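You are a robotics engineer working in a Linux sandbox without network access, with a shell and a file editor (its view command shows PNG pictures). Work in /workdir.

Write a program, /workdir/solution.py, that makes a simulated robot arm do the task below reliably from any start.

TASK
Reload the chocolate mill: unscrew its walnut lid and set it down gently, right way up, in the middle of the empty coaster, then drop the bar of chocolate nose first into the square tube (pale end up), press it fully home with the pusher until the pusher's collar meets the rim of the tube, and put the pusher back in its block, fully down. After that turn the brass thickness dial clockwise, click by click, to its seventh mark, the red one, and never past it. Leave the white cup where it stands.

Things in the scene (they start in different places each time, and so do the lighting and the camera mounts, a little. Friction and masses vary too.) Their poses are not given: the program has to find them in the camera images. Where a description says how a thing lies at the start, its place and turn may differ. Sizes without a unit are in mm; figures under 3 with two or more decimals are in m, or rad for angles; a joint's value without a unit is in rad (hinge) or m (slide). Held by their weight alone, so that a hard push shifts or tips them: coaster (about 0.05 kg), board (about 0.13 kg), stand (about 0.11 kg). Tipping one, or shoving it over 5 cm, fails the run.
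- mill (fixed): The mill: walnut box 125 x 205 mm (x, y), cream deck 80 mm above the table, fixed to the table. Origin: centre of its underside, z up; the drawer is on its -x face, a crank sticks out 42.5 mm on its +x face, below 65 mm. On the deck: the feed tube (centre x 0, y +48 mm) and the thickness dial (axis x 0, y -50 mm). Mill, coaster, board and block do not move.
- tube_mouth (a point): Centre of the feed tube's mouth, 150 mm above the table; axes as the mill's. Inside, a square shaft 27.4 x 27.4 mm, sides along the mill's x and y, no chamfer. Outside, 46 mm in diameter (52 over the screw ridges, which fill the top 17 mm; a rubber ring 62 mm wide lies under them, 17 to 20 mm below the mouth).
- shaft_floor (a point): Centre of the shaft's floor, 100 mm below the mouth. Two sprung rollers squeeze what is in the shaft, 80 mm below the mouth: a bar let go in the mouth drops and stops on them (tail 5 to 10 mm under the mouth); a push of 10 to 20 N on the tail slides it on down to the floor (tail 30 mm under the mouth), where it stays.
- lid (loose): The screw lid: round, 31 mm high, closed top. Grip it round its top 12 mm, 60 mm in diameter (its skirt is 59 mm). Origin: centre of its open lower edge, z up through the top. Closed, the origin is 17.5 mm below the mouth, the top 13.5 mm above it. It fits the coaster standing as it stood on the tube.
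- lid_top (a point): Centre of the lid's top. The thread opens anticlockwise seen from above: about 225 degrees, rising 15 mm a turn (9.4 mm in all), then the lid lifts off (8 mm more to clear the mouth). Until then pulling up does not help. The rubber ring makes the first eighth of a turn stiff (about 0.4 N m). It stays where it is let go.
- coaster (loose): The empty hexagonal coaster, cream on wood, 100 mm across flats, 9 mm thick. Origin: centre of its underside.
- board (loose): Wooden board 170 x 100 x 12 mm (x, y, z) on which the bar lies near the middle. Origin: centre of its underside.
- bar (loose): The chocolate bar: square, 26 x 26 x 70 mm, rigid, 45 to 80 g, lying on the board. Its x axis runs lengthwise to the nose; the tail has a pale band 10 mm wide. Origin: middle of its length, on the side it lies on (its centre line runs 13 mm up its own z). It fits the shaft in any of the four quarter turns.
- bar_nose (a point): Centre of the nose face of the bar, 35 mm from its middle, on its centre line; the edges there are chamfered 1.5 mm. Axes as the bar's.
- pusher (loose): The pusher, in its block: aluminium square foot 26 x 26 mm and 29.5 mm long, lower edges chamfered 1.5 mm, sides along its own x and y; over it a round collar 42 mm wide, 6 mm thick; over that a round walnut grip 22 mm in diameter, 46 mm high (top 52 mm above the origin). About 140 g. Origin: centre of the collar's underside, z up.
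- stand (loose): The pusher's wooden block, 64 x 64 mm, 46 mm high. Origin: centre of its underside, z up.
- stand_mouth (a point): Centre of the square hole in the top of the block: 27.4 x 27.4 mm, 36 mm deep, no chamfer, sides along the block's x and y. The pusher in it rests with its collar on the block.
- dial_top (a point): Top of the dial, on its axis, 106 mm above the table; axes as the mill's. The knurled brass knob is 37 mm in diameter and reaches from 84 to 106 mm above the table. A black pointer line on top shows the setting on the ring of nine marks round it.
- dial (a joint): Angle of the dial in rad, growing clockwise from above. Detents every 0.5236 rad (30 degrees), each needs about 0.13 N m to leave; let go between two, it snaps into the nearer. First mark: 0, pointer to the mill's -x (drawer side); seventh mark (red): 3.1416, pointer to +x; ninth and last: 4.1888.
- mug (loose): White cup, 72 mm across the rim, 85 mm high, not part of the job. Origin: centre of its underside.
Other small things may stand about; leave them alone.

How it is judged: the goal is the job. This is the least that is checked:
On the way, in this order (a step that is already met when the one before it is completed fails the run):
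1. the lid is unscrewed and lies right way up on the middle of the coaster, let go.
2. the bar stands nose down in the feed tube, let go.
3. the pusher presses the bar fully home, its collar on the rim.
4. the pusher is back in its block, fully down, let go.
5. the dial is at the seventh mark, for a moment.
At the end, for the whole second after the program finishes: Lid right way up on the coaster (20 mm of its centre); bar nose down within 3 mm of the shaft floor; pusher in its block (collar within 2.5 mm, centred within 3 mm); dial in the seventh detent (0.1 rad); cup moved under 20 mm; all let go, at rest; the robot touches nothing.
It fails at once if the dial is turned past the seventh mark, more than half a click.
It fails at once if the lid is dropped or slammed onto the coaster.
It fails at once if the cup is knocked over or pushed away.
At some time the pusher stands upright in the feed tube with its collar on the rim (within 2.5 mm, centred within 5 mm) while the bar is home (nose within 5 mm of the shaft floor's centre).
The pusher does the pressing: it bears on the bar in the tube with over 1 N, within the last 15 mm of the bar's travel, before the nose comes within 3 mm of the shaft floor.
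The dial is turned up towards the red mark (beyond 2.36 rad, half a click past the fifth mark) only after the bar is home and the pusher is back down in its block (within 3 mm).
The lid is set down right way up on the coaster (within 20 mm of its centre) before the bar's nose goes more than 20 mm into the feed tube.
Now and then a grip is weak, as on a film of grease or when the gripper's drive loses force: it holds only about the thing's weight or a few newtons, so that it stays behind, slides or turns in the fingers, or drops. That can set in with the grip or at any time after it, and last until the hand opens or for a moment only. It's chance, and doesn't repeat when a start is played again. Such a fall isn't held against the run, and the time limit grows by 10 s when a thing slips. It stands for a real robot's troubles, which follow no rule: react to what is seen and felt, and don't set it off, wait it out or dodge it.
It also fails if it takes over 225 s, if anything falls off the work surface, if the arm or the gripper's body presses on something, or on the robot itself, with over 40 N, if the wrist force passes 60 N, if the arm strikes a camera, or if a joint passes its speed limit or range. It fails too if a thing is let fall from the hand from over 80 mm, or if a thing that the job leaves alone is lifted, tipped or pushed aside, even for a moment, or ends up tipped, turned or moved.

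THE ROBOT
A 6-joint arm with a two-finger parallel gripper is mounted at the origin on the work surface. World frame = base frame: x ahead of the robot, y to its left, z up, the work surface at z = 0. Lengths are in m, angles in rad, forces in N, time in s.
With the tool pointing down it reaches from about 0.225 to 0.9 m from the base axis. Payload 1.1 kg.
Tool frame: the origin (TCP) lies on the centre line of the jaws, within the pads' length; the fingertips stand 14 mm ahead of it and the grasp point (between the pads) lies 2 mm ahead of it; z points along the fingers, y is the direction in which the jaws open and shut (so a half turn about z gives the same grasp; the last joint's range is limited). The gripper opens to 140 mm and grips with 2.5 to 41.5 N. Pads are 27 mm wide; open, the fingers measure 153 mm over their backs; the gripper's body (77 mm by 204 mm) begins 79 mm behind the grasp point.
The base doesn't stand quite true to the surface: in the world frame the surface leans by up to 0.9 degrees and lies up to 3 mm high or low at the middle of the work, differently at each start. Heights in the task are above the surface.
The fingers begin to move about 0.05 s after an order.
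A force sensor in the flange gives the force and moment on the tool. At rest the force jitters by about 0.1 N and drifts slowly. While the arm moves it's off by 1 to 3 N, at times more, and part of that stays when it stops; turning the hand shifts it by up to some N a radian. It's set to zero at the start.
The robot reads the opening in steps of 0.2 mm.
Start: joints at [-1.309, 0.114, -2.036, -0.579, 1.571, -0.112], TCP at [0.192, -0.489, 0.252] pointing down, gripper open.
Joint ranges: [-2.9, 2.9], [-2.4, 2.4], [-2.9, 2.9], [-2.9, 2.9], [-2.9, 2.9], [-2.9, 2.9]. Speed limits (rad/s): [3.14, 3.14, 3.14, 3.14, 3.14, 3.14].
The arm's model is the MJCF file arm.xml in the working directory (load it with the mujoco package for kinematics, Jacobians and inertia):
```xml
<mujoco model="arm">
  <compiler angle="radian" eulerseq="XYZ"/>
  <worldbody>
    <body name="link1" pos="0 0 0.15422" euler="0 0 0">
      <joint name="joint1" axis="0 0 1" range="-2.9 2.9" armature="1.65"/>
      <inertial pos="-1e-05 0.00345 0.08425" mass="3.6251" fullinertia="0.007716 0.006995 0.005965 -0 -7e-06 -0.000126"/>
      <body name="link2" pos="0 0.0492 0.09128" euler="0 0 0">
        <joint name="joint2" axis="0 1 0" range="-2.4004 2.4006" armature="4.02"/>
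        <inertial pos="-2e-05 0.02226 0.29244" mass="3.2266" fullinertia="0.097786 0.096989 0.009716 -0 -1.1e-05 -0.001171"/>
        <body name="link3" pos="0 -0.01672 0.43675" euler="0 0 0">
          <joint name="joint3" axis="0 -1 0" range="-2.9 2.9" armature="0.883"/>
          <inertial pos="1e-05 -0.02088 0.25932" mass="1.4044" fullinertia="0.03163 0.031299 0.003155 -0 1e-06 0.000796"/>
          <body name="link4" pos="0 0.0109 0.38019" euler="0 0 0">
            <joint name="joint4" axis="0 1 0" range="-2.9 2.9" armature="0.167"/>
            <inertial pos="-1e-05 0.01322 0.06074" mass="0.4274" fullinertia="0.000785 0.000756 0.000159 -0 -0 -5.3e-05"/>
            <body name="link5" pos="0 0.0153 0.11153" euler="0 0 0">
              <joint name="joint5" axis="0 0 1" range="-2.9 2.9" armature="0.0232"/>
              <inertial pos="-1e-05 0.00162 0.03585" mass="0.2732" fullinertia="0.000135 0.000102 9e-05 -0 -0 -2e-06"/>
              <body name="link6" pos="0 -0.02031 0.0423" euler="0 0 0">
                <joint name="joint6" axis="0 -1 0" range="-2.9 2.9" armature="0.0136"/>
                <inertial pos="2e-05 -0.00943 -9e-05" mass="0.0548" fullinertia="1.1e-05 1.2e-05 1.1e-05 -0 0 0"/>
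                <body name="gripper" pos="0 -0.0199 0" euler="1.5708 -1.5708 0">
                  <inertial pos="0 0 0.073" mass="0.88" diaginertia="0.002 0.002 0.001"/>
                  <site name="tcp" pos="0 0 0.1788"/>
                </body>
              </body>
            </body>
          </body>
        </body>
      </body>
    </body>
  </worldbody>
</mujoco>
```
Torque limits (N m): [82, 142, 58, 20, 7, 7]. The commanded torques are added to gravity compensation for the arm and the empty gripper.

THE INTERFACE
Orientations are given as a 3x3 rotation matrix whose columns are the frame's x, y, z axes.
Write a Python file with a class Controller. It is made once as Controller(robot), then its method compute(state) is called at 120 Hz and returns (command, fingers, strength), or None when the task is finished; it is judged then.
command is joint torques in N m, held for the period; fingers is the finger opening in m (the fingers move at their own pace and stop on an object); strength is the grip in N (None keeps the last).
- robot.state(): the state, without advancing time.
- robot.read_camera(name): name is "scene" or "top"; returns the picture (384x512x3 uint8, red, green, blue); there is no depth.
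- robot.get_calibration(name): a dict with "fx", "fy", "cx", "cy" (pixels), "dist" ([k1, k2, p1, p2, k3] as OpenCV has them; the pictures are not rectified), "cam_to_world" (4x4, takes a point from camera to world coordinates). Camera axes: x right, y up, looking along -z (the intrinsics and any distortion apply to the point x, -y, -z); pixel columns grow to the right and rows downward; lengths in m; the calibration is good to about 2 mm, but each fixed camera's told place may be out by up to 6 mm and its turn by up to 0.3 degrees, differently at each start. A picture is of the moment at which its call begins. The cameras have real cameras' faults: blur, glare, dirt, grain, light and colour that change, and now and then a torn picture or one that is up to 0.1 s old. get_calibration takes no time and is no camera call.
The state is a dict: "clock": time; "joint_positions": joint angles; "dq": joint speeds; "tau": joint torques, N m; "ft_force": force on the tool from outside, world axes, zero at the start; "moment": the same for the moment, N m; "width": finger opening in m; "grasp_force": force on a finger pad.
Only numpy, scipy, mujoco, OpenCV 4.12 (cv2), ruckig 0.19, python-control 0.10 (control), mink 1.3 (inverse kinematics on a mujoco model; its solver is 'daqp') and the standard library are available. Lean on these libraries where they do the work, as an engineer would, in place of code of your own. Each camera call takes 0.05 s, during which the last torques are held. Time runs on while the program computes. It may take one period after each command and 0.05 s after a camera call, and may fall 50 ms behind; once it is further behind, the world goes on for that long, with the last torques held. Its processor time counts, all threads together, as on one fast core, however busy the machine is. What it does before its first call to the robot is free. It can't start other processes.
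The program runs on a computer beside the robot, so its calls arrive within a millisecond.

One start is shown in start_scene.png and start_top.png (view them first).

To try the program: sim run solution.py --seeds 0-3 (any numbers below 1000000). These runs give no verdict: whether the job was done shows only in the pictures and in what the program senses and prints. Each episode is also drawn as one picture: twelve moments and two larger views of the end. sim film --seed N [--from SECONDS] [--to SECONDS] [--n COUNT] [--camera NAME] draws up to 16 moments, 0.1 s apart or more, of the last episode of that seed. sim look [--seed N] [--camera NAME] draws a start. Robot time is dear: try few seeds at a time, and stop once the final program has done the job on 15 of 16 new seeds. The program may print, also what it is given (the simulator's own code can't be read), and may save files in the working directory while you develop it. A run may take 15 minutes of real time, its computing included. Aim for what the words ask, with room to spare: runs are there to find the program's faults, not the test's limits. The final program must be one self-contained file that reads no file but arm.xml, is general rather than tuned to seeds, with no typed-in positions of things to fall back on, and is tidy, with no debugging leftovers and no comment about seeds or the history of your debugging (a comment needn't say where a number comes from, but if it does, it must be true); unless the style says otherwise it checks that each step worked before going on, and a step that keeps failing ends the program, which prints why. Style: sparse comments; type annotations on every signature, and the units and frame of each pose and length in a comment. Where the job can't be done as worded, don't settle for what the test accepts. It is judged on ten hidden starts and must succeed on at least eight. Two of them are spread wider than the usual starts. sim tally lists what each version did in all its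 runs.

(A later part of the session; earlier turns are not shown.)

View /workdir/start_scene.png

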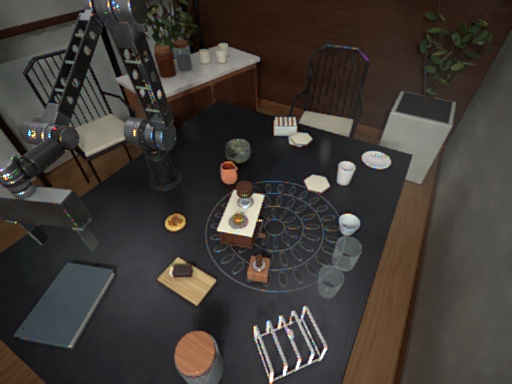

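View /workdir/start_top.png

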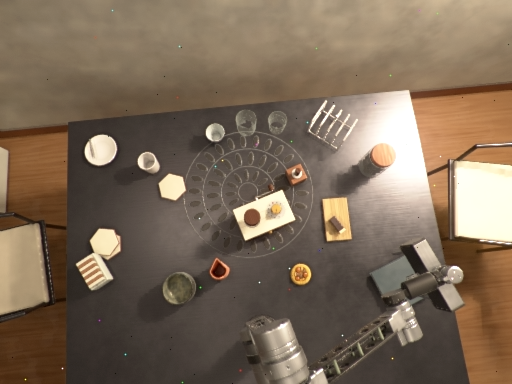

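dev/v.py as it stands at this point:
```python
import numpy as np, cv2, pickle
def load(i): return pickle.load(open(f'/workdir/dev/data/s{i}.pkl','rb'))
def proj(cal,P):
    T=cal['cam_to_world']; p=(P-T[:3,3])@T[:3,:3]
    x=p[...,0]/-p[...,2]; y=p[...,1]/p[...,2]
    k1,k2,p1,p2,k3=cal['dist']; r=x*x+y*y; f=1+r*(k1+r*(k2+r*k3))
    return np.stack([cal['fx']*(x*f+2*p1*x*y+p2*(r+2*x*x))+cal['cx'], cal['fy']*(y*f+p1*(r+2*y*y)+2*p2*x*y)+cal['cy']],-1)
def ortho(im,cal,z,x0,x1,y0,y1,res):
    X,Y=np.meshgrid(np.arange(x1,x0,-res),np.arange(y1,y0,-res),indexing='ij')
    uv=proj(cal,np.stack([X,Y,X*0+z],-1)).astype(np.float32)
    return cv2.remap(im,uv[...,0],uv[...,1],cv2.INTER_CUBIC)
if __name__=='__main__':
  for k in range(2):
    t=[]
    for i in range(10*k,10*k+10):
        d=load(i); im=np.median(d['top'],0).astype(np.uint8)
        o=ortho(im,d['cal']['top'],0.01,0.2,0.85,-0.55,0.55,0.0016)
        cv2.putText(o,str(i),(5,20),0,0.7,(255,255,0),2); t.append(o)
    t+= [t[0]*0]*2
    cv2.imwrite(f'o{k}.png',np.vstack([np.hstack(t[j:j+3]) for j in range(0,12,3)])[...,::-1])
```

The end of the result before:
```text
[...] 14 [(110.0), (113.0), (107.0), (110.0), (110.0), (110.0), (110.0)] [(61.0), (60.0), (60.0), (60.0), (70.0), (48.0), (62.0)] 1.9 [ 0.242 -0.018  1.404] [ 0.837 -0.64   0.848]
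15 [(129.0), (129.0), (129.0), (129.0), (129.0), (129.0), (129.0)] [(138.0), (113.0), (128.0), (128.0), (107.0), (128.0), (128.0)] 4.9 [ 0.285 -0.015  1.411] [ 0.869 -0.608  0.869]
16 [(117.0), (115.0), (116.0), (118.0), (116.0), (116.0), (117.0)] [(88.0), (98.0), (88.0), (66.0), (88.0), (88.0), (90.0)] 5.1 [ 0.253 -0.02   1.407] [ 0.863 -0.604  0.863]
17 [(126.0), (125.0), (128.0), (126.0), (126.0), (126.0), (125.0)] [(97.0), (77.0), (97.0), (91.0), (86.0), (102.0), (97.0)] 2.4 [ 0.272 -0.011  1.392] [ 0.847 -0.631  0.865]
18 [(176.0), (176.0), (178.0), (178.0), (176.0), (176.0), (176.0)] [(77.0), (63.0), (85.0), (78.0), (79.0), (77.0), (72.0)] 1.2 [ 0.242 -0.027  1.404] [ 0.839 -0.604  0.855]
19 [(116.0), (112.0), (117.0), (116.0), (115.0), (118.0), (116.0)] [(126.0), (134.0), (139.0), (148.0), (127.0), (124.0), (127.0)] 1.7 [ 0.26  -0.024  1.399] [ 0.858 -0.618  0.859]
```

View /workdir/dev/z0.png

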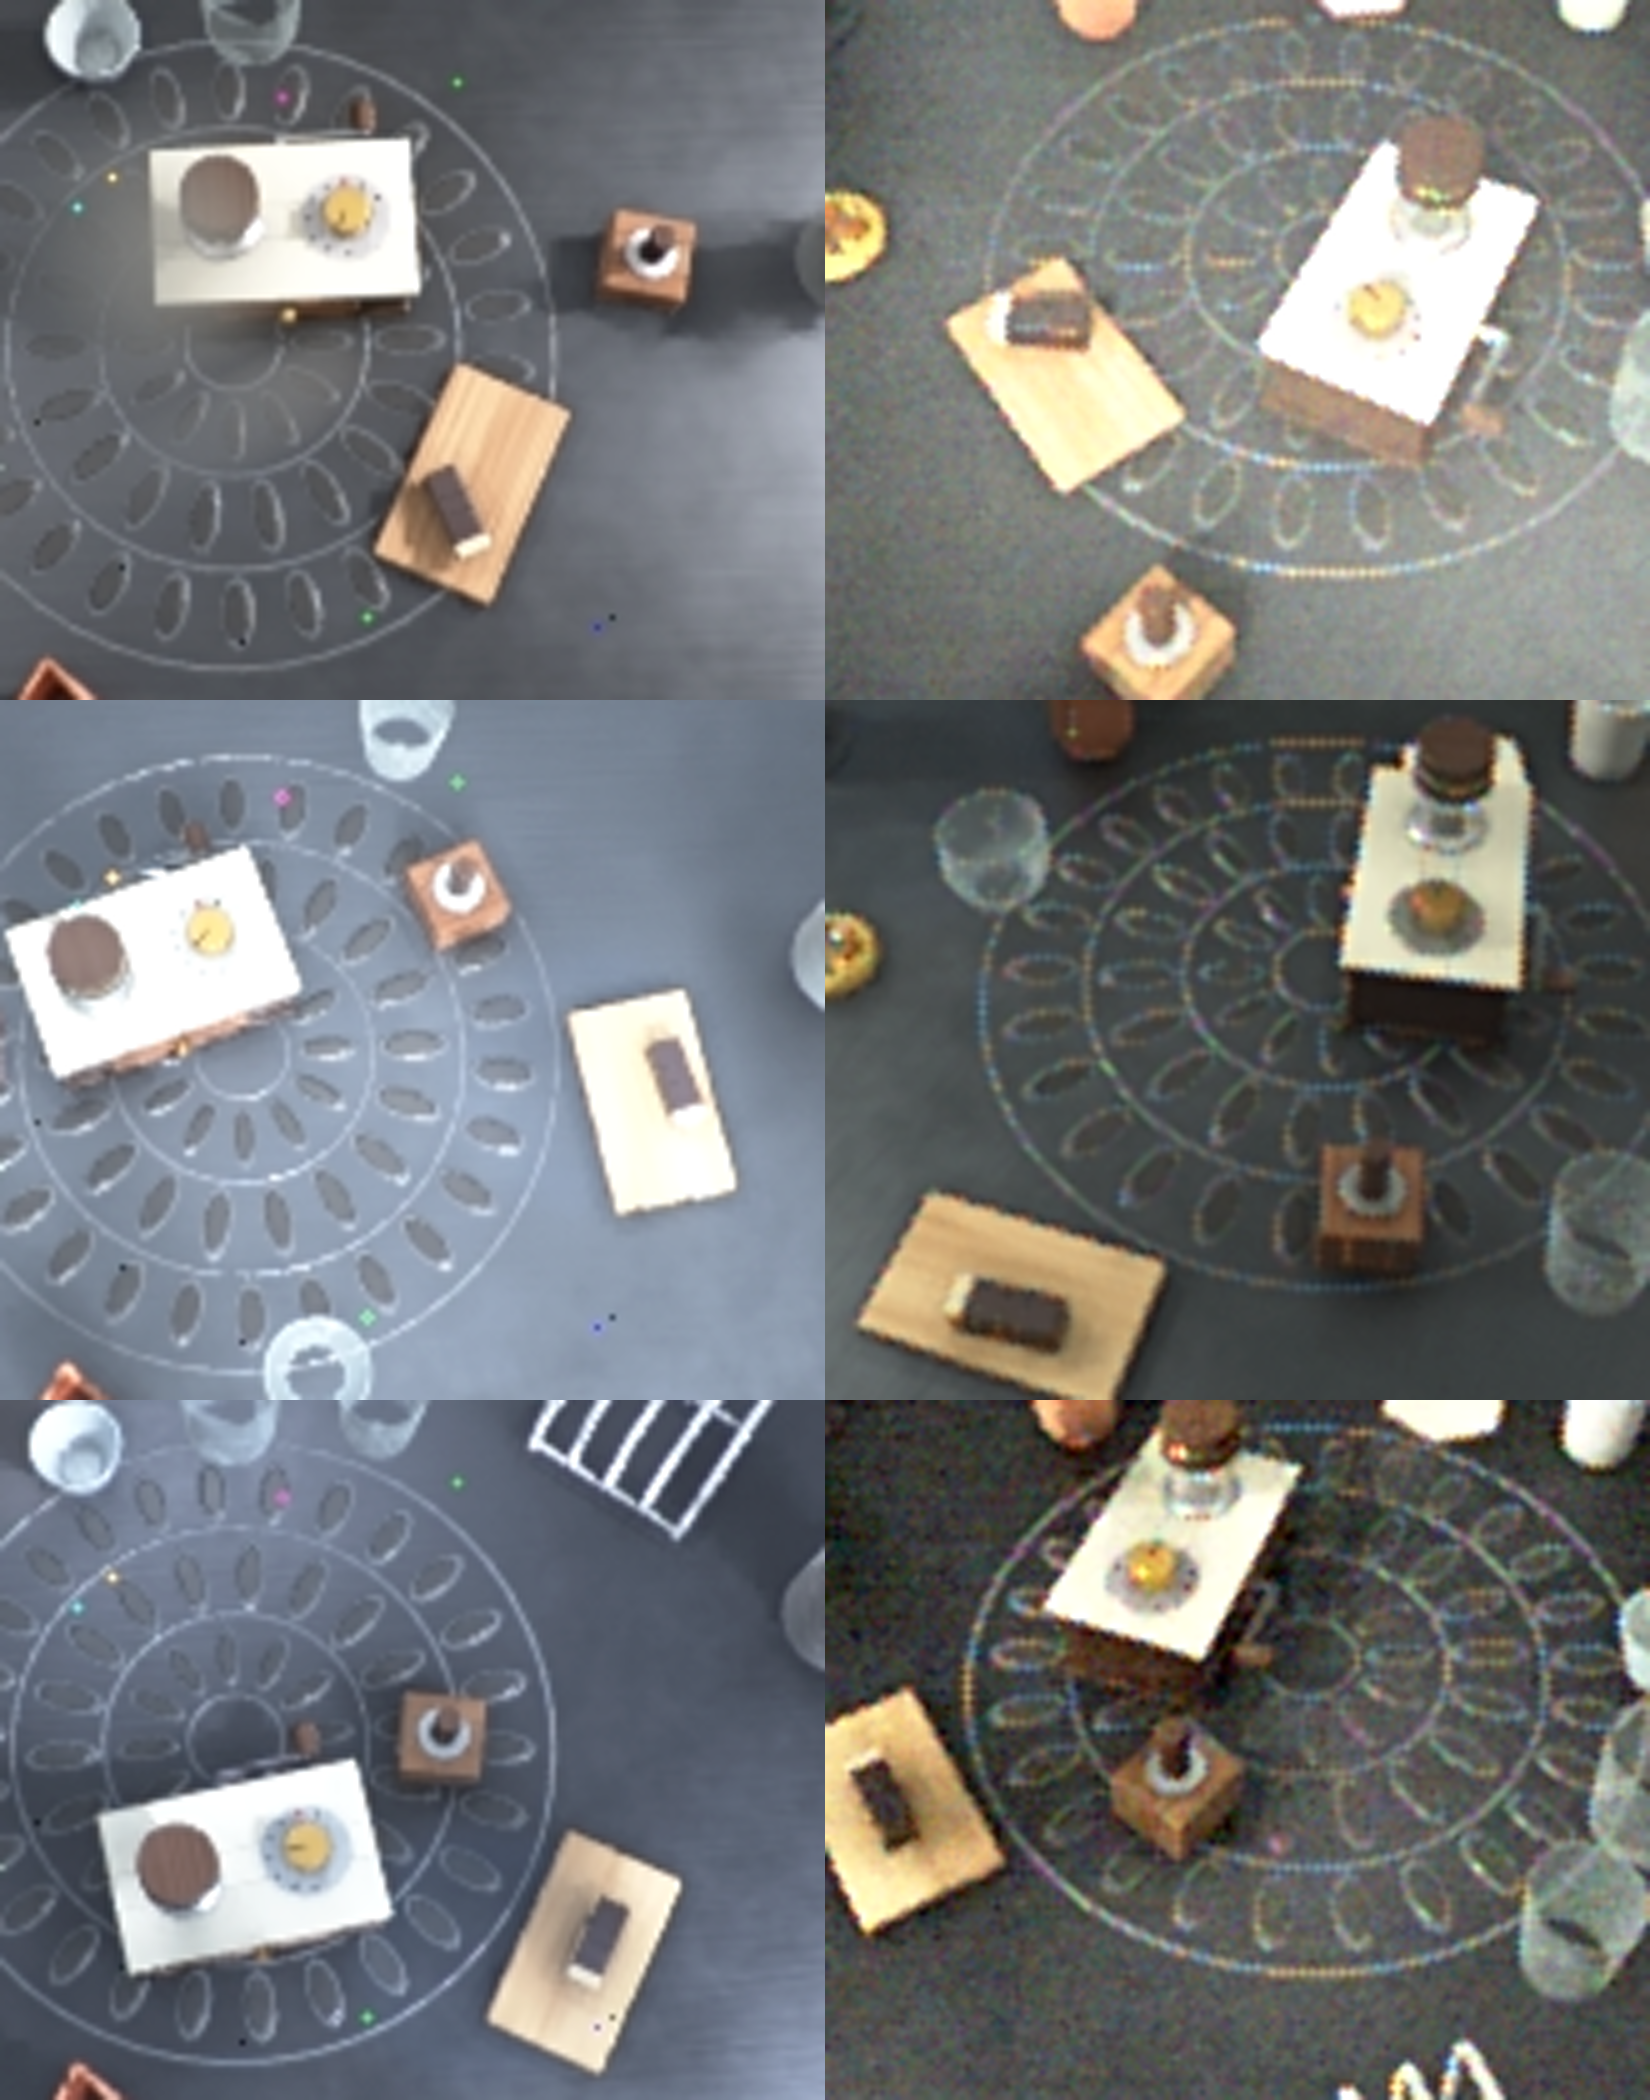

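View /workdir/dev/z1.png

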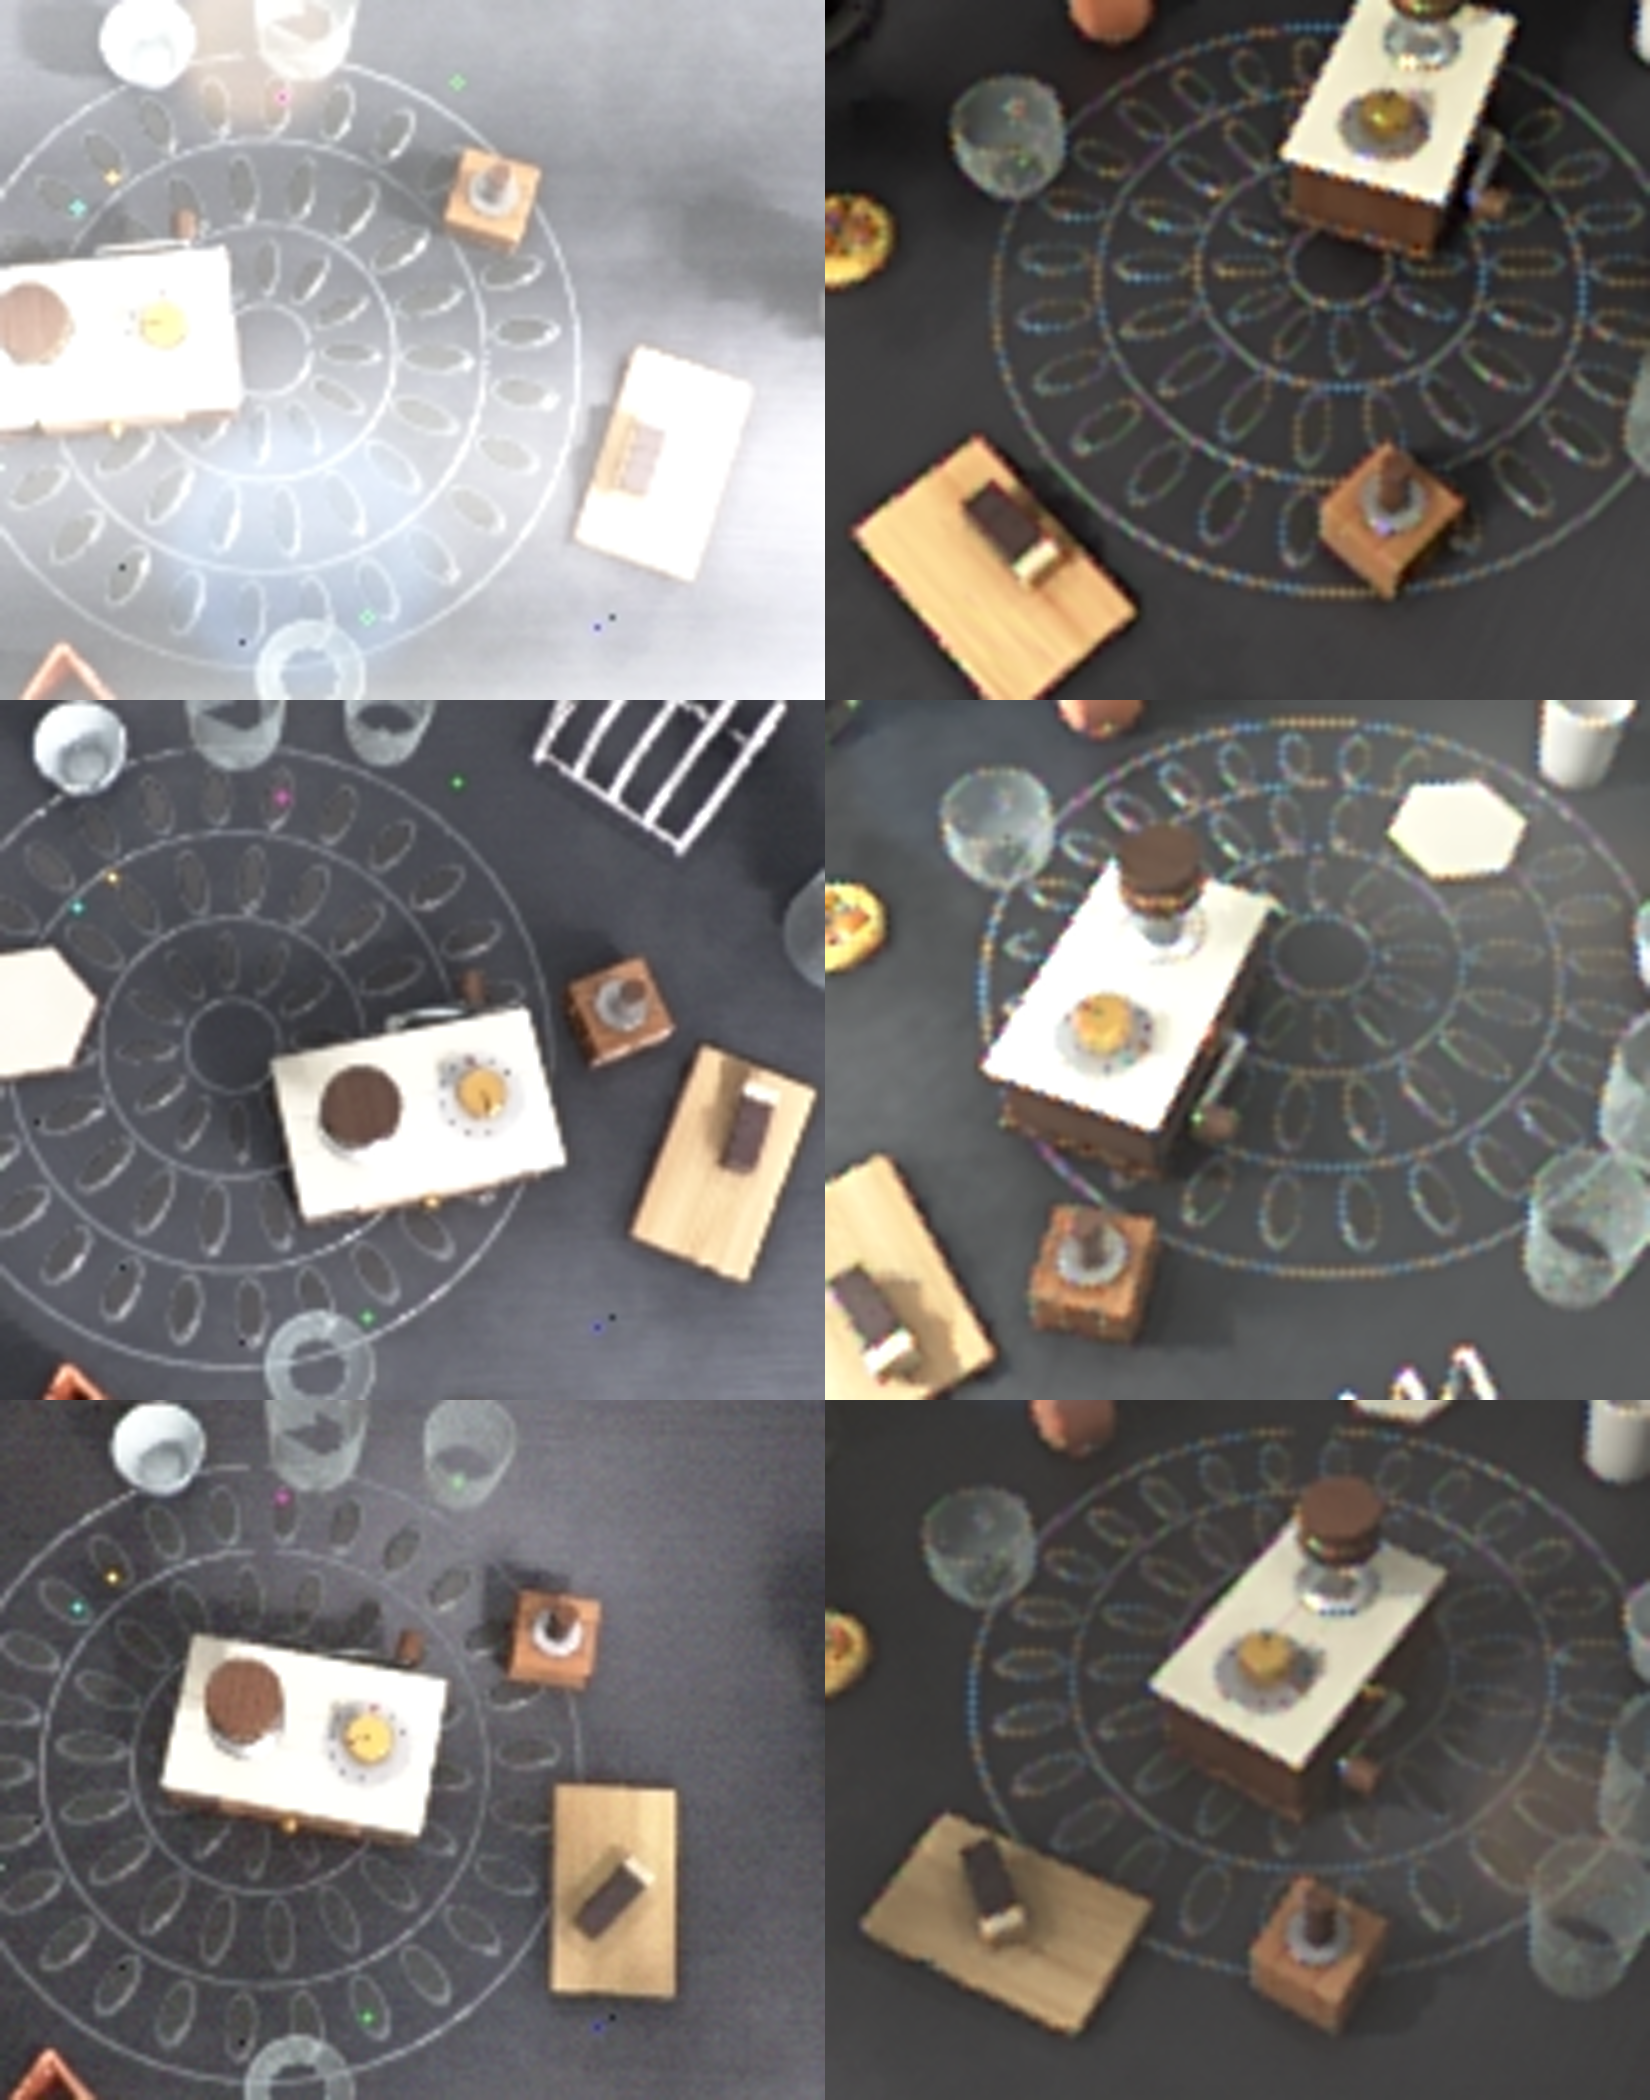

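```bash
cd /workdir/dev; cat > p_head.py <<'E'
"""Reload the chocolate mill: lid off, bar in, press it home, pusher back, dial to the red mark.

Units are m, rad, N and s. Poses are in the world (robot base) frame unless a comment says otherwise.
Things are found by fitting drawn models to both cameras; the tight fits are then finished by touch.
"""
from __future__ import annotations

import itertools
from collections import deque
from dataclasses import dataclass, replace
from typing import Any, Callable, Generator, Iterator, Sequence

import cv2
import mink
import mujoco
import numpy as np
from ruckig import InputParameter, Ruckig, Trajectory
from scipy.optimize import approx_fprime, least_squares
from scipy.spatial.transform import Rotation

cv2.setNumThreads(1)

Array = np.ndarray
Steps = Generator[None, None, Any]  # a piece of the job; it yields once per control period

DT = 1 / 120
UP = np.array([0.0, 0.0, 1.0])
REACH = (0.225, 0.9)  # m from the base axis

# Sizes of the things, m. Heights are above the work surface; *_AT are in the mill's frame.
DECK_HEIGHT = 0.080
TUBE_AT = np.array([0.0, 0.048, 0.150])
DIAL_AT = np.array([0.0, -0.050, 0.106])
LID_ABOVE_MOUTH = 0.0135
LID_HEIGHT, LID_WIDTH = 0.031, 0.060
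COASTER_HEIGHT = 0.009
BOARD_HEIGHT = 0.012
BAR_LENGTH, BAR_WIDTH = 0.070, 0.026
BLOCK_HEIGHT = 0.046
FOOT_LENGTH, PUSHER_TOP, HANDLE_WIDTH = 0.0295, 0.052, 0.022
KNOB_WIDTH = 0.037
THREAD_RISE = 0.015 / (2 * np.pi)  # m per rad
CLICK = np.pi / 6
RED_MARK = 6  # clicks from the first mark


class Failure(Exception):
    """A step could not be completed."""


def turn(axis: Array, angle: float) -> Array:
    return Rotation.from_rotvec(np.asarray(axis, float) * angle).as_matrix()


def wrap(angle: float, period: float = 2 * np.pi) -> float:
    return (angle + period / 2) % period - period / 2


@dataclass(frozen=True)
class Pose:
    p: Array  # origin, m
    R: Array  # columns are the frame's axes

    @staticmethod
    def upright(p: Sequence[float], yaw: float) -> Pose:
        return Pose(np.array(p, float), turn(UP, yaw))

    @property
    def yaw(self) -> float:
        return float(np.arctan2(self.R[1, 0], self.R[0, 0]))

    def at(self, local: Sequence[float]) -> Array:
        return np.asarray(local) @ self.R.T + self.p

    def shifted(self, offset: Array) -> Pose:
        return Pose(self.p + offset, self.R)

    def inverse(self) -> Pose:
        return Pose(-self.R.T @ self.p, self.R.T)

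    def __matmul__(self, other: Pose) -> Pose:
        return Pose(self.at(other.p), self.R @ other.R)


E
cat > p_vis.py <<'E'
# ---------------------------------------------------------------- vision

@dataclass(frozen=True)
class Solid:
    """A prism along its thing's z axis; outline (anticlockwise), bottom and top in m, in the thing's frame."""
    outline: Array
    bottom: float
    top: float
    colour: tuple[int, int, int]

    def corners(self) -> Array:
        return np.array([[[x, y, z] for x, y in self.outline] for z in (self.bottom, self.top)])


def rectangle(length: float, width: float, x: float = 0.0) -> Array:
    return np.array([[-1, -1], [1, -1], [1, 1], [-1, 1]]) * [length / 2, width / 2] + [x, 0]


def disc(diameter: float, y: float = 0.0, sides: int = 20) -> Array:
    a = np.arange(sides) * 2 * np.pi / sides
    return np.c_[np.cos(a), np.sin(a)] * diameter / 2 + [0, y]


CREAM, WALNUT, STEEL, BRASS = (235, 230, 210), (105, 70, 55), (175, 175, 180), (220, 170, 70)
PALE_WOOD, RED_WOOD, CHOCOLATE, TABLE = (215, 175, 120), (165, 105, 70), (70, 52, 50), (70, 70, 76)
Model = Sequence[Solid]
MILL = (Solid(rectangle(0.121, 0.201), 0.0, 0.076, WALNUT),
        Solid(rectangle(0.125, 0.205), 0.076, DECK_HEIGHT, CREAM),
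        Solid(disc(0.068, DIAL_AT[1]), DECK_HEIGHT, 0.082, STEEL),
        Solid(disc(KNOB_WIDTH, DIAL_AT[1]), 0.084, DIAL_AT[2], BRASS),
        Solid(disc(0.046, TUBE_AT[1]), DECK_HEIGHT, TUBE_AT[2], STEEL))
CLOSED_MILL = (*MILL, Solid(disc(LID_WIDTH, TUBE_AT[1]), 0.1325, TUBE_AT[2] + LID_ABOVE_MOUTH, WALNUT))
LID = (Solid(disc(LID_WIDTH), 0.0, LID_HEIGHT, WALNUT),)
COASTER = (Solid(disc(0.1155, sides=6), 0.0, COASTER_HEIGHT, CREAM),)
BOARD = (Solid(rectangle(0.170, 0.100), 0.0, BOARD_HEIGHT, PALE_WOOD),)
BAR = (Solid(rectangle(0.060, BAR_WIDTH, 0.005), 0.0, BAR_WIDTH, CHOCOLATE),
       Solid(rectangle(0.010, BAR_WIDTH, -0.030), 0.0, BAR_WIDTH, CREAM))
PUSHER = (Solid(rectangle(0.026, 0.026), -FOOT_LENGTH, 0.0, STEEL),
          Solid(disc(0.042), 0.0, 0.006, STEEL),
          Solid(disc(HANDLE_WIDTH), 0.006, PUSHER_TOP, WALNUT))
BLOCK = (Solid(rectangle(0.064, 0.064), 0.0, BLOCK_HEIGHT, RED_WOOD),)
FULL_BLOCK = (*BLOCK, *(replace(s, bottom=s.bottom + BLOCK_HEIGHT, top=s.top + BLOCK_HEIGHT) for s in PUSHER[1:]))

# Weights of red, green and blue that make a thing stand out from what it lies on.
BRIGHT, WARM, DARK = (0.4, 0.4, 0.2), (1.2, 0.0, -1.1), (-0.5, -0.5, 0.0)


class Camera:
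    def __init__(self, calibration: dict[str, Any]) -> None:
        self.focal = np.array([calibration["fx"], calibration["fy"]])
        self.centre = np.array([calibration["cx"], calibration["cy"]])
        self.distortion = np.array(calibration["dist"], float)
        matrix = np.array(calibration["cam_to_world"], float)
        self.position, self.R = matrix[:3, 3].copy(), matrix[:3, :3]
        self.image = np.zeros((1, 1, 3), np.float32)

    def project(self, points: Array) -> Array:
        local = (points - self.position) @ self.R
        x, y = -local[..., 0] / local[..., 2], local[..., 1] / local[..., 2]
        k1, k2, p1, p2, k3 = self.distortion
        r2 = x * x + y * y
        radial = 1 + r2 * (k1 + r2 * (k2 + r2 * k3))
        return self.centre + self.focal * np.stack([x * radial + 2 * p1 * x * y + p2 * (r2 + 2 * x * x),
                                                    y * radial + 2 * p2 * x * y + p1 * (r2 + 2 * y * y)], -1)

    def sample(self, points: Array, image: Array | None = None) -> Array:
        pixels = self.project(points).astype(np.float32)
        return cv2.remap(self.image if image is None else image, pixels, None, cv2.INTER_LINEAR,
                         borderMode=cv2.BORDER_REPLICATE)

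    def expose(self, frames: Sequence[Array]) -> None:
        """Merge frames of a still scene, evening out flicker and leaving out torn parts."""
        stack = np.array(frames, np.float32)
        level = stack[:, ::4, ::4].mean((1, 2), keepdims=True)
        stack *= np.median(level, 0) / level
        self.image = (stack.sum(0) - stack.max(0) - stack.min(0)) / (len(stack) - 2)


class Patch:
    """The pixels on and round a thing in one camera, and how well a drawn model explains them."""
    SUBPIXELS = 5

    def __init__(self, camera: Camera, model: Model, pose: Pose, margin: int) -> None:
        self.camera, self.model = camera, model
        self.corners = [solid.corners() for solid in model]
        pixels = camera.project(pose.at(np.vstack([c.reshape(-1, 3) for c in self.corners])))
        self.origin = np.floor(pixels.min(0)).astype(int) - margin - 1
        self.size = np.ceil(pixels.max(0)).astype(int) + margin + 2 - self.origin
        columns, rows = np.meshgrid(np.arange(self.size[0]), np.arange(self.size[1]))
        mask = np.zeros(columns.shape, np.uint8)
        cv2.fillConvexPoly(mask, cv2.convexHull(np.rint(pixels - self.origin).astype(np.int32)), 1)
        self.mask = cv2.dilate(mask, cv2.getStructuringElement(cv2.MORPH_ELLIPSE, (2 * margin + 1,) * 2)) > 0
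        height, width = camera.image.shape[:2]
        self.seen = camera.image[np.clip(rows + self.origin[1], 0, height - 1),
                                 np.clip(columns + self.origin[0], 0, width - 1)][self.mask].astype(float)
        self.ramps = np.c_[columns[self.mask], rows[self.mask]] / self.size - 0.5
        self.owner = np.kron(rows * self.size[0] + columns, np.ones((self.SUBPIXELS,) * 2, int)).ravel()
        self.colours = np.array([TABLE] + [s.colour for s in model for _ in range(6)], float)

    def cover(self, pose: Pose) -> Array:
        """The share of each pixel taken by the background (column 0) and by up to six faces per solid."""
        n = self.SUBPIXELS
        labels = np.zeros(self.size[::-1] * n, np.uint8)
        eye = pose.inverse().at(self.camera.position)
        for index in sorted(range(len(self.model)), key=lambda i: self.depth_order(i, eye)):
            solid = self.model[index]
            pixels = self.camera.project(pose.at(self.corners[index])) - self.origin
            low, high = np.rint(((pixels + 0.5) * n - 0.5) * 16).astype(np.int32)
            first = 1 + 6 * index
            cv2.fillConvexPoly(labels, cv2.convexHull(np.vstack([low, high])), first + 1, shift=4)
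            if len(low) == 4:
                for i, j in ((0, 1), (1, 2), (2, 3), (3, 0)):
                    along, sight = solid.outline[j] - solid.outline[i], eye[:2] - solid.outline[i]
                    if along[1] * sight[0] > along[0] * sight[1]:
                        cv2.fillConvexPoly(labels, np.array([low[i], low[j], high[j], high[i]]), first + 2 + i, shift=4)
            if not solid.bottom < eye[2] < solid.top:
                cv2.fillConvexPoly(labels, high if eye[2] > solid.top else low, first, shift=4)
        faces = len(self.colours)
        counts = np.bincount(self.owner * faces + labels.ravel(), minlength=self.size.prod() * faces)
        shares = counts.reshape(self.size[1], self.size[0], faces).astype(np.float32) / n ** 2
        return cv2.GaussianBlur(shares, (3, 3), 0.55)[self.mask].astype(float)

    def depth_order(self, index: int, eye: Array) -> tuple[float, float]:
        solid = self.model[index]
        return solid.top * np.sign(eye[2]), -float(np.linalg.norm(solid.outline.mean(0) - eye[:2]))

    def residual(self, pose: Pose) -> Array:
        """What is left once every face is given the colour that suits it best."""
        cover = self.cover(pose)
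        basis = np.c_[cover, cover[:, :1] * self.ramps]
        colours = np.linalg.solve(basis.T @ basis + 1e-3 * np.eye(basis.shape[1]), basis.T @ self.seen)
        return (basis @ colours - self.seen).ravel() / (self.seen.std(0).mean() + 5)

    def likeness(self, pose: Pose, background: Sequence[int] = TABLE) -> float:
        """Correlation of the picture with the model in its usual colours."""
        drawn = self.cover(pose) @ np.vstack([background, self.colours[1:]])
        opponent = np.array([[0.35, 0.35, 0.3], [0.8, 0.0, -0.8], [0.4, -0.8, 0.4]]).T
        a, b = (drawn - drawn.mean(0)) @ opponent, (self.seen - self.seen.mean(0)) @ opponent
        return float((a * b).sum() / (np.linalg.norm(a) * np.linalg.norm(b) + 1e-9))


@dataclass(frozen=True)
class Sighting:
    poses: tuple[Pose, ...]  # as each camera has it
    likeness: tuple[float, ...]

    @property
    def score(self) -> float:
        return float(np.mean(self.likeness))

    @property
    def pose(self) -> Pose:
        weights = np.array([2.0, 1.0]) * np.clip(self.likeness, 0.05, 1) ** 4
        return Pose(np.average([pose.p for pose in self.poses], 0, weights), self.poses[0].R)


class Eyes:
    NAMES = ("top", "scene")
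    CELL = 0.003  # m, the grid on which outlines are searched

    def __init__(self, calibrations: Sequence[dict[str, Any]]) -> None:
        self.cameras = [Camera(c) for c in calibrations]

    def candidates(self, solid: Solid, base: float, contrast: Sequence[float], period: float, count: int,
                   near: Array | None = None, radius: float = 0.0) -> list[Pose]:
        """The best places for the outline of the solid's top face, the thing standing at height `base`."""
        low, high = ((0.1, -0.75), (REACH[1], 0.75)) if near is None else (near[:2] - radius, near[:2] + radius)
        pad = int(np.linalg.norm(solid.outline, axis=1).max() / self.CELL) + 2
        nx, ny = (np.subtract(high, low) / self.CELL).astype(int)
        x, y = np.meshgrid(low[0] + self.CELL * np.arange(-pad, nx + pad),
                           low[1] + self.CELL * np.arange(-pad, ny + pad), indexing="ij")
        yaws = np.arange(0, period - 1e-6, min(np.radians(10), 2.0 / pad))
        scores = np.zeros((len(yaws), nx, ny), np.float32)
        for camera, slack in zip(self.cameras, (1, 9)):
            flat = camera.sample(np.dstack([x, y, np.full_like(x, base + solid.top)])) @ np.float32(contrast)
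            slope = np.dstack(np.gradient(cv2.GaussianBlur(flat, (0, 0), 1.0)))
            slope /= np.linalg.norm(slope, axis=2, keepdims=True) + 3
            for score, yaw in zip(scores, yaws):
                outline = solid.outline @ turn(UP, yaw)[:2, :2].T / self.CELL
                total, samples = np.zeros_like(score), 0
                for a, b in zip(outline, np.roll(outline, -1, 0)):
                    length = np.linalg.norm(b - a)
                    inward = slope @ np.float32([a[1] - b[1], b[0] - a[0]] / length)
                    n = int(np.clip(length / 4, 1, 6))
                    for i, j in np.rint(a + np.outer((np.arange(n) + 0.5) / n, b - a)).astype(int) + pad:
                        total += inward[i:i + nx, j:j + ny]
                    samples += n
                score += cv2.dilate(total / samples, np.ones((slack, slack), np.uint8))
        x, y = x[pad:-pad, pad:-pad], y[pad:-pad, pad:-pad]
        best = np.where((np.hypot(x, y) > REACH[0]) & (np.hypot(x, y) < REACH[1]), scores.max(0), -9)
        found = []
        for _ in range(count):
            i, j = np.unravel_index(best.argmax(), best.shape)
            found.append(Pose.upright((x[i, j], y[i, j], base), yaws[scores[:, i, j].argmax()]))
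            best[np.hypot(x - x[i, j], y - y[i, j]) < pad * self.CELL / 2] = -9
        return found

    def glance(self, model: Model, guess: Pose, background: Sequence[int] = TABLE) -> float:
        return Patch(self.cameras[0], model, guess, 3).likeness(guess, background)

    def fit(self, model: Model, guess: Pose, background: Sequence[int] = TABLE, rounds: int = 2) -> Sighting:
        """Slide and turn the model over the surface; the cameras share the turn but not the place."""
        poses = [guess] * len(self.cameras)
        for margin in (4, 3)[-rounds:]:
            patches = [Patch(camera, model, pose, margin) for camera, pose in zip(self.cameras, poses)]
            arm = max(np.linalg.norm(solid.outline, axis=1).max() for solid in model)

            def moved(x: Array, k: int) -> Pose:  # x in mm: turn at the thing's rim, then x, y for each camera
                return Pose(poses[k].p + np.append(x[1 + 2 * k:3 + 2 * k], 0) / 1000,
                            turn(UP, x[0] / 1000 / arm) @ poses[k].R)

            cache: dict[tuple[float, ...], Array] = {}

            def residual(x: Array) -> Array:
                keys = [(k, x[0], *x[1 + 2 * k:3 + 2 * k]) for k in range(len(patches))]
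                cache.update({key: patches[key[0]].residual(moved(x, key[0])) for key in keys if key not in cache})
                return np.concatenate([cache[key] for key in keys] + [0.02 * x])

            def jacobian(x: Array) -> Array:
                return (approx_fprime(x, residual, 0.8) + approx_fprime(x, residual, -0.8)) / 2

            x = least_squares(residual, np.zeros(5), jacobian, loss="soft_l1", f_scale=0.3, x_scale=4.0,
                              ftol=2e-3, max_nfev=7).x
            poses = [moved(x, k) for k in range(len(poses))]
        return Sighting(tuple(poses), tuple(patch.likeness(pose, background) for patch, pose in zip(patches, poses)))

    def best(self, name: str, model: Model, guesses: Sequence[Pose], tries: int = 2,
             background: Sequence[int] = TABLE) -> Sighting:
        ranked = sorted(guesses, key=lambda guess: -self.glance(model, guess, background))
        sighting = max((self.fit(model, guess, background) for guess in ranked[:tries]), key=lambda s: s.score)
        if max(sighting.likeness) < 0.55:
            raise Failure(f"cannot see the {name}")
        return sighting

    def align(self, sighting: Sighting, truth: Array) -> None:
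        """Shift each camera so that the sighted thing's origin is seen at `truth`."""
        for camera, pose in zip(self.cameras, sighting.poses):
            camera.position += truth - pose.p

    def find_mill(self) -> Sighting:
        guesses = self.candidates(MILL[1], 0.0, BRIGHT, np.pi, 2)
        return self.best("mill", CLOSED_MILL, both_ways(guesses), 1)

    def find_block(self, level: float) -> Sighting:
        return self.best("pusher's block", FULL_BLOCK, self.candidates(BLOCK[0], level, WARM, np.pi / 2, 6))

    def find_coaster(self, level: float) -> Sighting:
        return self.best("coaster", COASTER, self.candidates(COASTER[0], level, BRIGHT, np.pi / 3, 4))

    def find_board(self, level: float) -> Sighting:
        return self.best("board", BOARD, self.candidates(BOARD[0], level, WARM, np.pi, 3), 1)

    def find_bar(self, board: Pose) -> Sighting:
        dark_part = replace(BAR[0], outline=rectangle(0.060, BAR_WIDTH))
        places = self.candidates(dark_part, board.p[2] + BOARD_HEIGHT, DARK, np.pi, 1, board.p, 0.08)
        guesses = [Pose(pose.at((-0.005, 0, 0)), pose.R) for pose in both_ways(places)]
        return self.best("bar", BAR, guesses, 2, PALE_WOOD)


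def both_ways(poses: Sequence[Pose]) -> list[Pose]:
    return [Pose(pose.p, pose.R @ turn(UP, angle)) for pose in poses for angle in (0, np.pi)]


E
cat > tv.py <<'E'
import os; os.environ['OMP_NUM_THREADS']='1';os.environ['OPENBLAS_NUM_THREADS']='1'
import sys,time,pickle
open('/workdir/dev/vis.py','w').write(open('/workdir/dev/p_head.py').read()+open('/workdir/dev/p_vis.py').read())
from vis import *
def eyes(i):
    d=pickle.load(open(f'/workdir/dev/data/s{i}.pkl','rb'))
    e=Eyes([d['cal'][n] for n in Eyes.NAMES])
    for c,n in zip(e.cameras,Eyes.NAMES): c.expose(d[n])
    return e
def crop(c,model,pose,r=24,k=5):
    ctr=np.rint(c.project(pose.at(np.vstack([s.corners().reshape(-1,3) for s in model]))).mean(0)).astype(int)
    im=cv2.getRectSubPix(np.clip(c.image,0,255).astype(np.uint8),(2*r+1,2*r+1),tuple(map(float,ctr)))
    im=cv2.resize(im,None,fx=k,fy=k,interpolation=cv2.INTER_CUBIC)
    for j,s in enumerate(model):
        p=(c.project(pose.at(s.corners()[1]))-ctr+r+.5)*k-.5
        cv2.polylines(im,[np.rint(p*16).astype(np.int32)],True,(0,255,0) if j!=1 else (255,0,0),1,cv2.LINE_AA,4)
    return cv2.resize(im,(200,200),interpolation=cv2.INTER_AREA)
def f(s): return '%s y%.1f d%s L%s'%(np.round(s.pose.p[:2]*1000),np.degrees(s.pose.yaw),np.round((s.poses[1].p-s.poses[0].p)[:2]*1000,1),np.round(s.likeness,2))
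if __name__=='__main__':
  rows=[]
  for i in range(int(sys.argv[1]),int(sys.argv[2])):
    t=time.time(); e=eyes(i); m=e.find_mill(); t1=time.time()
    row=[crop(c,CLOSED_MILL,p,42) for c,p in zip(e.cameras,m.poses)]
    e.align(m,m.pose.p)
    b=e.find_block(0); co=e.find_coaster(0); bo=e.find_board(0); ba=e.find_bar(bo.pose)
    print(i,'%.1f %.1f'%(t1-t,time.time()-t),'mill',f(m),'\n   blk',f(b),' coa',f(co),'\n   brd',f(bo),' bar',f(ba))
    for s,mo in ((b,FULL_BLOCK),(co,COASTER),(ba,BAR)): row+=[crop(c,mo,p,20) for c,p in zip(e.cameras,s.poses)]
    rows.append(np.hstack(row))
  for k in range(0,len(rows),10): cv2.imwrite(f'/workdir/dev/f{k//10}.png',np.vstack(rows[k:k+10])[...,::-1])
E
python3 tv.py 0 20
```

```text
0 0.8 2.0 mill [642. -42.] y1.7 d[-10.3   2.7] L[0.91 0.91] 
   blk [ 617. -337.] y78.3 d[ 1.6 -2.4] L[0.69 0.81]  coa [442. 307.] y31.8 d[-5.1 11.1] L[0.98 0.94] 
   brd [ 440. -188.] y154.3 d[-1.   0.2] L[0.75 0.7 ]  bar [ 414. -171.] y24.2 d[-0.2  0.2] L[0.74 0.74]
1 0.7 2.1 mill [585.  15.] y3.3 d[-0.7  1.2] L[0.93 0.84] 
   blk [ 677. -232.] y81.4 d[0.3 2.8] L[0.68 0.77]  coa [481. 247.] y1.3 d[-1.4  1.3] L[0.98 0.77] 
   brd [ 538. -364.] y24.1 d[4.7 0.8] L[0.7  0.65]  bar [ 570. -357.] y36.0 d[3. 4.] L[0.72 0.8 ]
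2 1.0 2.2 mill [617.  15.] y-16.4 d[-10.1   2.4] L[0.93 0.9 ] 
   blk [ 622. -192.] y11.9 d[2.6 0.7] L[0.76 0.75]  coa [358. 343.] y40.0 d[-3.5  7.7] L[0.99 0.96] 
   brd [ 457. -326.] y158.8 d[ 4.5 -0.8] L[0.75 0.69]  bar [ 465. -331.] y7.7 d[6.5 0.3] L[0.71 0.78]
3 0.8 2.0 mill [617.  75.] y18.0 d[  6.9 -10.6] L[0.93 0.86] 
   blk [ 678. -176.] y22.9 d[ 1.8 -2.6] L[0.86 0.66]  coa [407. 606.] y20.6 d[-9.7 11. ] L[0.7  0.82] 
   brd [ 500. -328.] y9.3 d[ 2.3 -2.3] L[0.77 0.69]  bar [ 512. -345.] y14.5 d[ 1.1 -3.5] L[0.76 0.92]
4 0.7 2.0 mill [493.  54.] y-16.9 d[-3.9  7.8] L[0.93 0.93] 
   blk [ 556. -222.] y73.6 d[ 3.9 -3.4] L[0.73 0.79]  coa [606. 255.] y-1.8 d[0.4 2.8] L[0.97 0.98] 
   brd [ 360. -319.] y6.6 d[-1.6 -4.1] L[0.71 0.76]  bar [ 369. -325.] y3.0 d[ 0.9 -3.5] L[0.65 0.82]
5 0.7 1.8 mill [497.  20.] y11.9 d[-0.2  4.9] L[0.92 0.83] 
   blk [ 582. -328.] y82.9 d[0.8 0.6] L[0.64 0.81]  coa [392. 229.] y36.5 d[-3.5  7.6] L[0.95 0.63] 
   brd [ 424. -335.] y165.7 d[-0.1  1.6] L[0.78 0.71]  bar [ 422. -335.] y160.8 d[0.6 1.4] L[0.86 0.85]
6 0.7 1.9 mill [443.   1.] y6.9 d[ 0.1 -2.7] L[0.95 0.93] 
   blk [ 537. -168.] y79.4 d[ 3.3 -0.6] L[0.79 0.78]  coa [538. 327.] y41.2 d[-6.   6.6] L[0.98 0.96] 
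   brd [ 358. -264.] y149.2 d[ 3.4 -3.2] L[0.76 0.76]  bar [ 363. -272.] y-29.4 d[ 5.1 -2.6] L[0.83 0.89]
7 0.8 2.2 mill [486. 132.] y-10.7 d[-2.6  7.2] L[0.93 0.88] 
   blk [ 623. -340.] y69.9 d[ 0.4 -5.9] L[0.66 0.8 ]  coa [410. 601.] y20.7 d[-8.3 20.8] L[0.82 0.76] 
   brd [ 522. -240.] y19.8 d[ 1.7 -4.2] L[0.82 0.81]  bar [ 502. -248.] y-52.1 d[ 1.1 -5.5] L[0.69 0.68]
8 1.0 2.1 mill [487. 129.] y-13.5 d[ 7.5 -4.7] L[0.92 0.81] 
   blk [ 622. -310.] y82.0 d[-1.5  5.4] L[0.7  0.71]  coa [342. 345.] y17.4 d[-1.9 -0.8] L[0.99 0.84] 
   brd [ 396. -195.] y2.3 d[-0.8  4.6] L[0.81 0.64]  bar [ 405. -195.] y-69.9 d[ 1.5 -0.1] L[0.72 0.49]
9 0.8 2.1 mill [513. -23.] y2.6 d[-11.5   1.7] L[0.9  0.88] 
   blk [ 552. -277.] y78.9 d[1.3 0.9] L[0.76 0.67]  coa [510. 368.] y1.0 d[-1.8  5. ] L[0.96 0.94] 
   brd [ 372. -242.] y15.9 d[-1.5  2. ] L[0.73 0.7 ]  bar [ 385. -233.] y46.5 d[-0.3 -1.4] L[0.73 0.72]
10 0.8 1.9 mill [514.   3.] y5.9 d[2.  6.5] L[0.94 0.88] 
   blk [ 526. -177.] y78.3 d[ 2.  -0.8] L[0.76 0.81]  coa [489. 221.] y11.8 d[-0.4  5.9] L[0.94 0.59] 
   brd [ 569. -320.] y172.3 d[ 2.9 -4.4] L[0.75 0.73]  bar [ 568. -314.] y-4.9 d[ 3.6 -2.4] L[0.73 0.87]
Traceback (most recent call last):
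  File "/workdir/dev/tv.py", line 25, in <module>
    b=e.find_block(0); co=e.find_coaster(0); bo=e.find_board(0); ba=e.find_bar(bo.pose)
                                                ~~~~~~~~~~~~^^^
  File "/workdir/dev/vis.py", line 335, in find_board
    return self.best("board", BOARD, self.candidates(BOARD[0], level, WARM, np.pi, 3), 1)
           ~~~~~~~~~^^^^^^^^^^^^^^^^^^^^^^^^^^^^^^^^^^^^^^^^^^^^^^^^^^^^^^^^^^^^^^^^^^^^^
  File "/workdir/dev/vis.py", line 316, in best
    raise Failure(f"cannot see the {name}")
vis.Failure: cannot see the board
```

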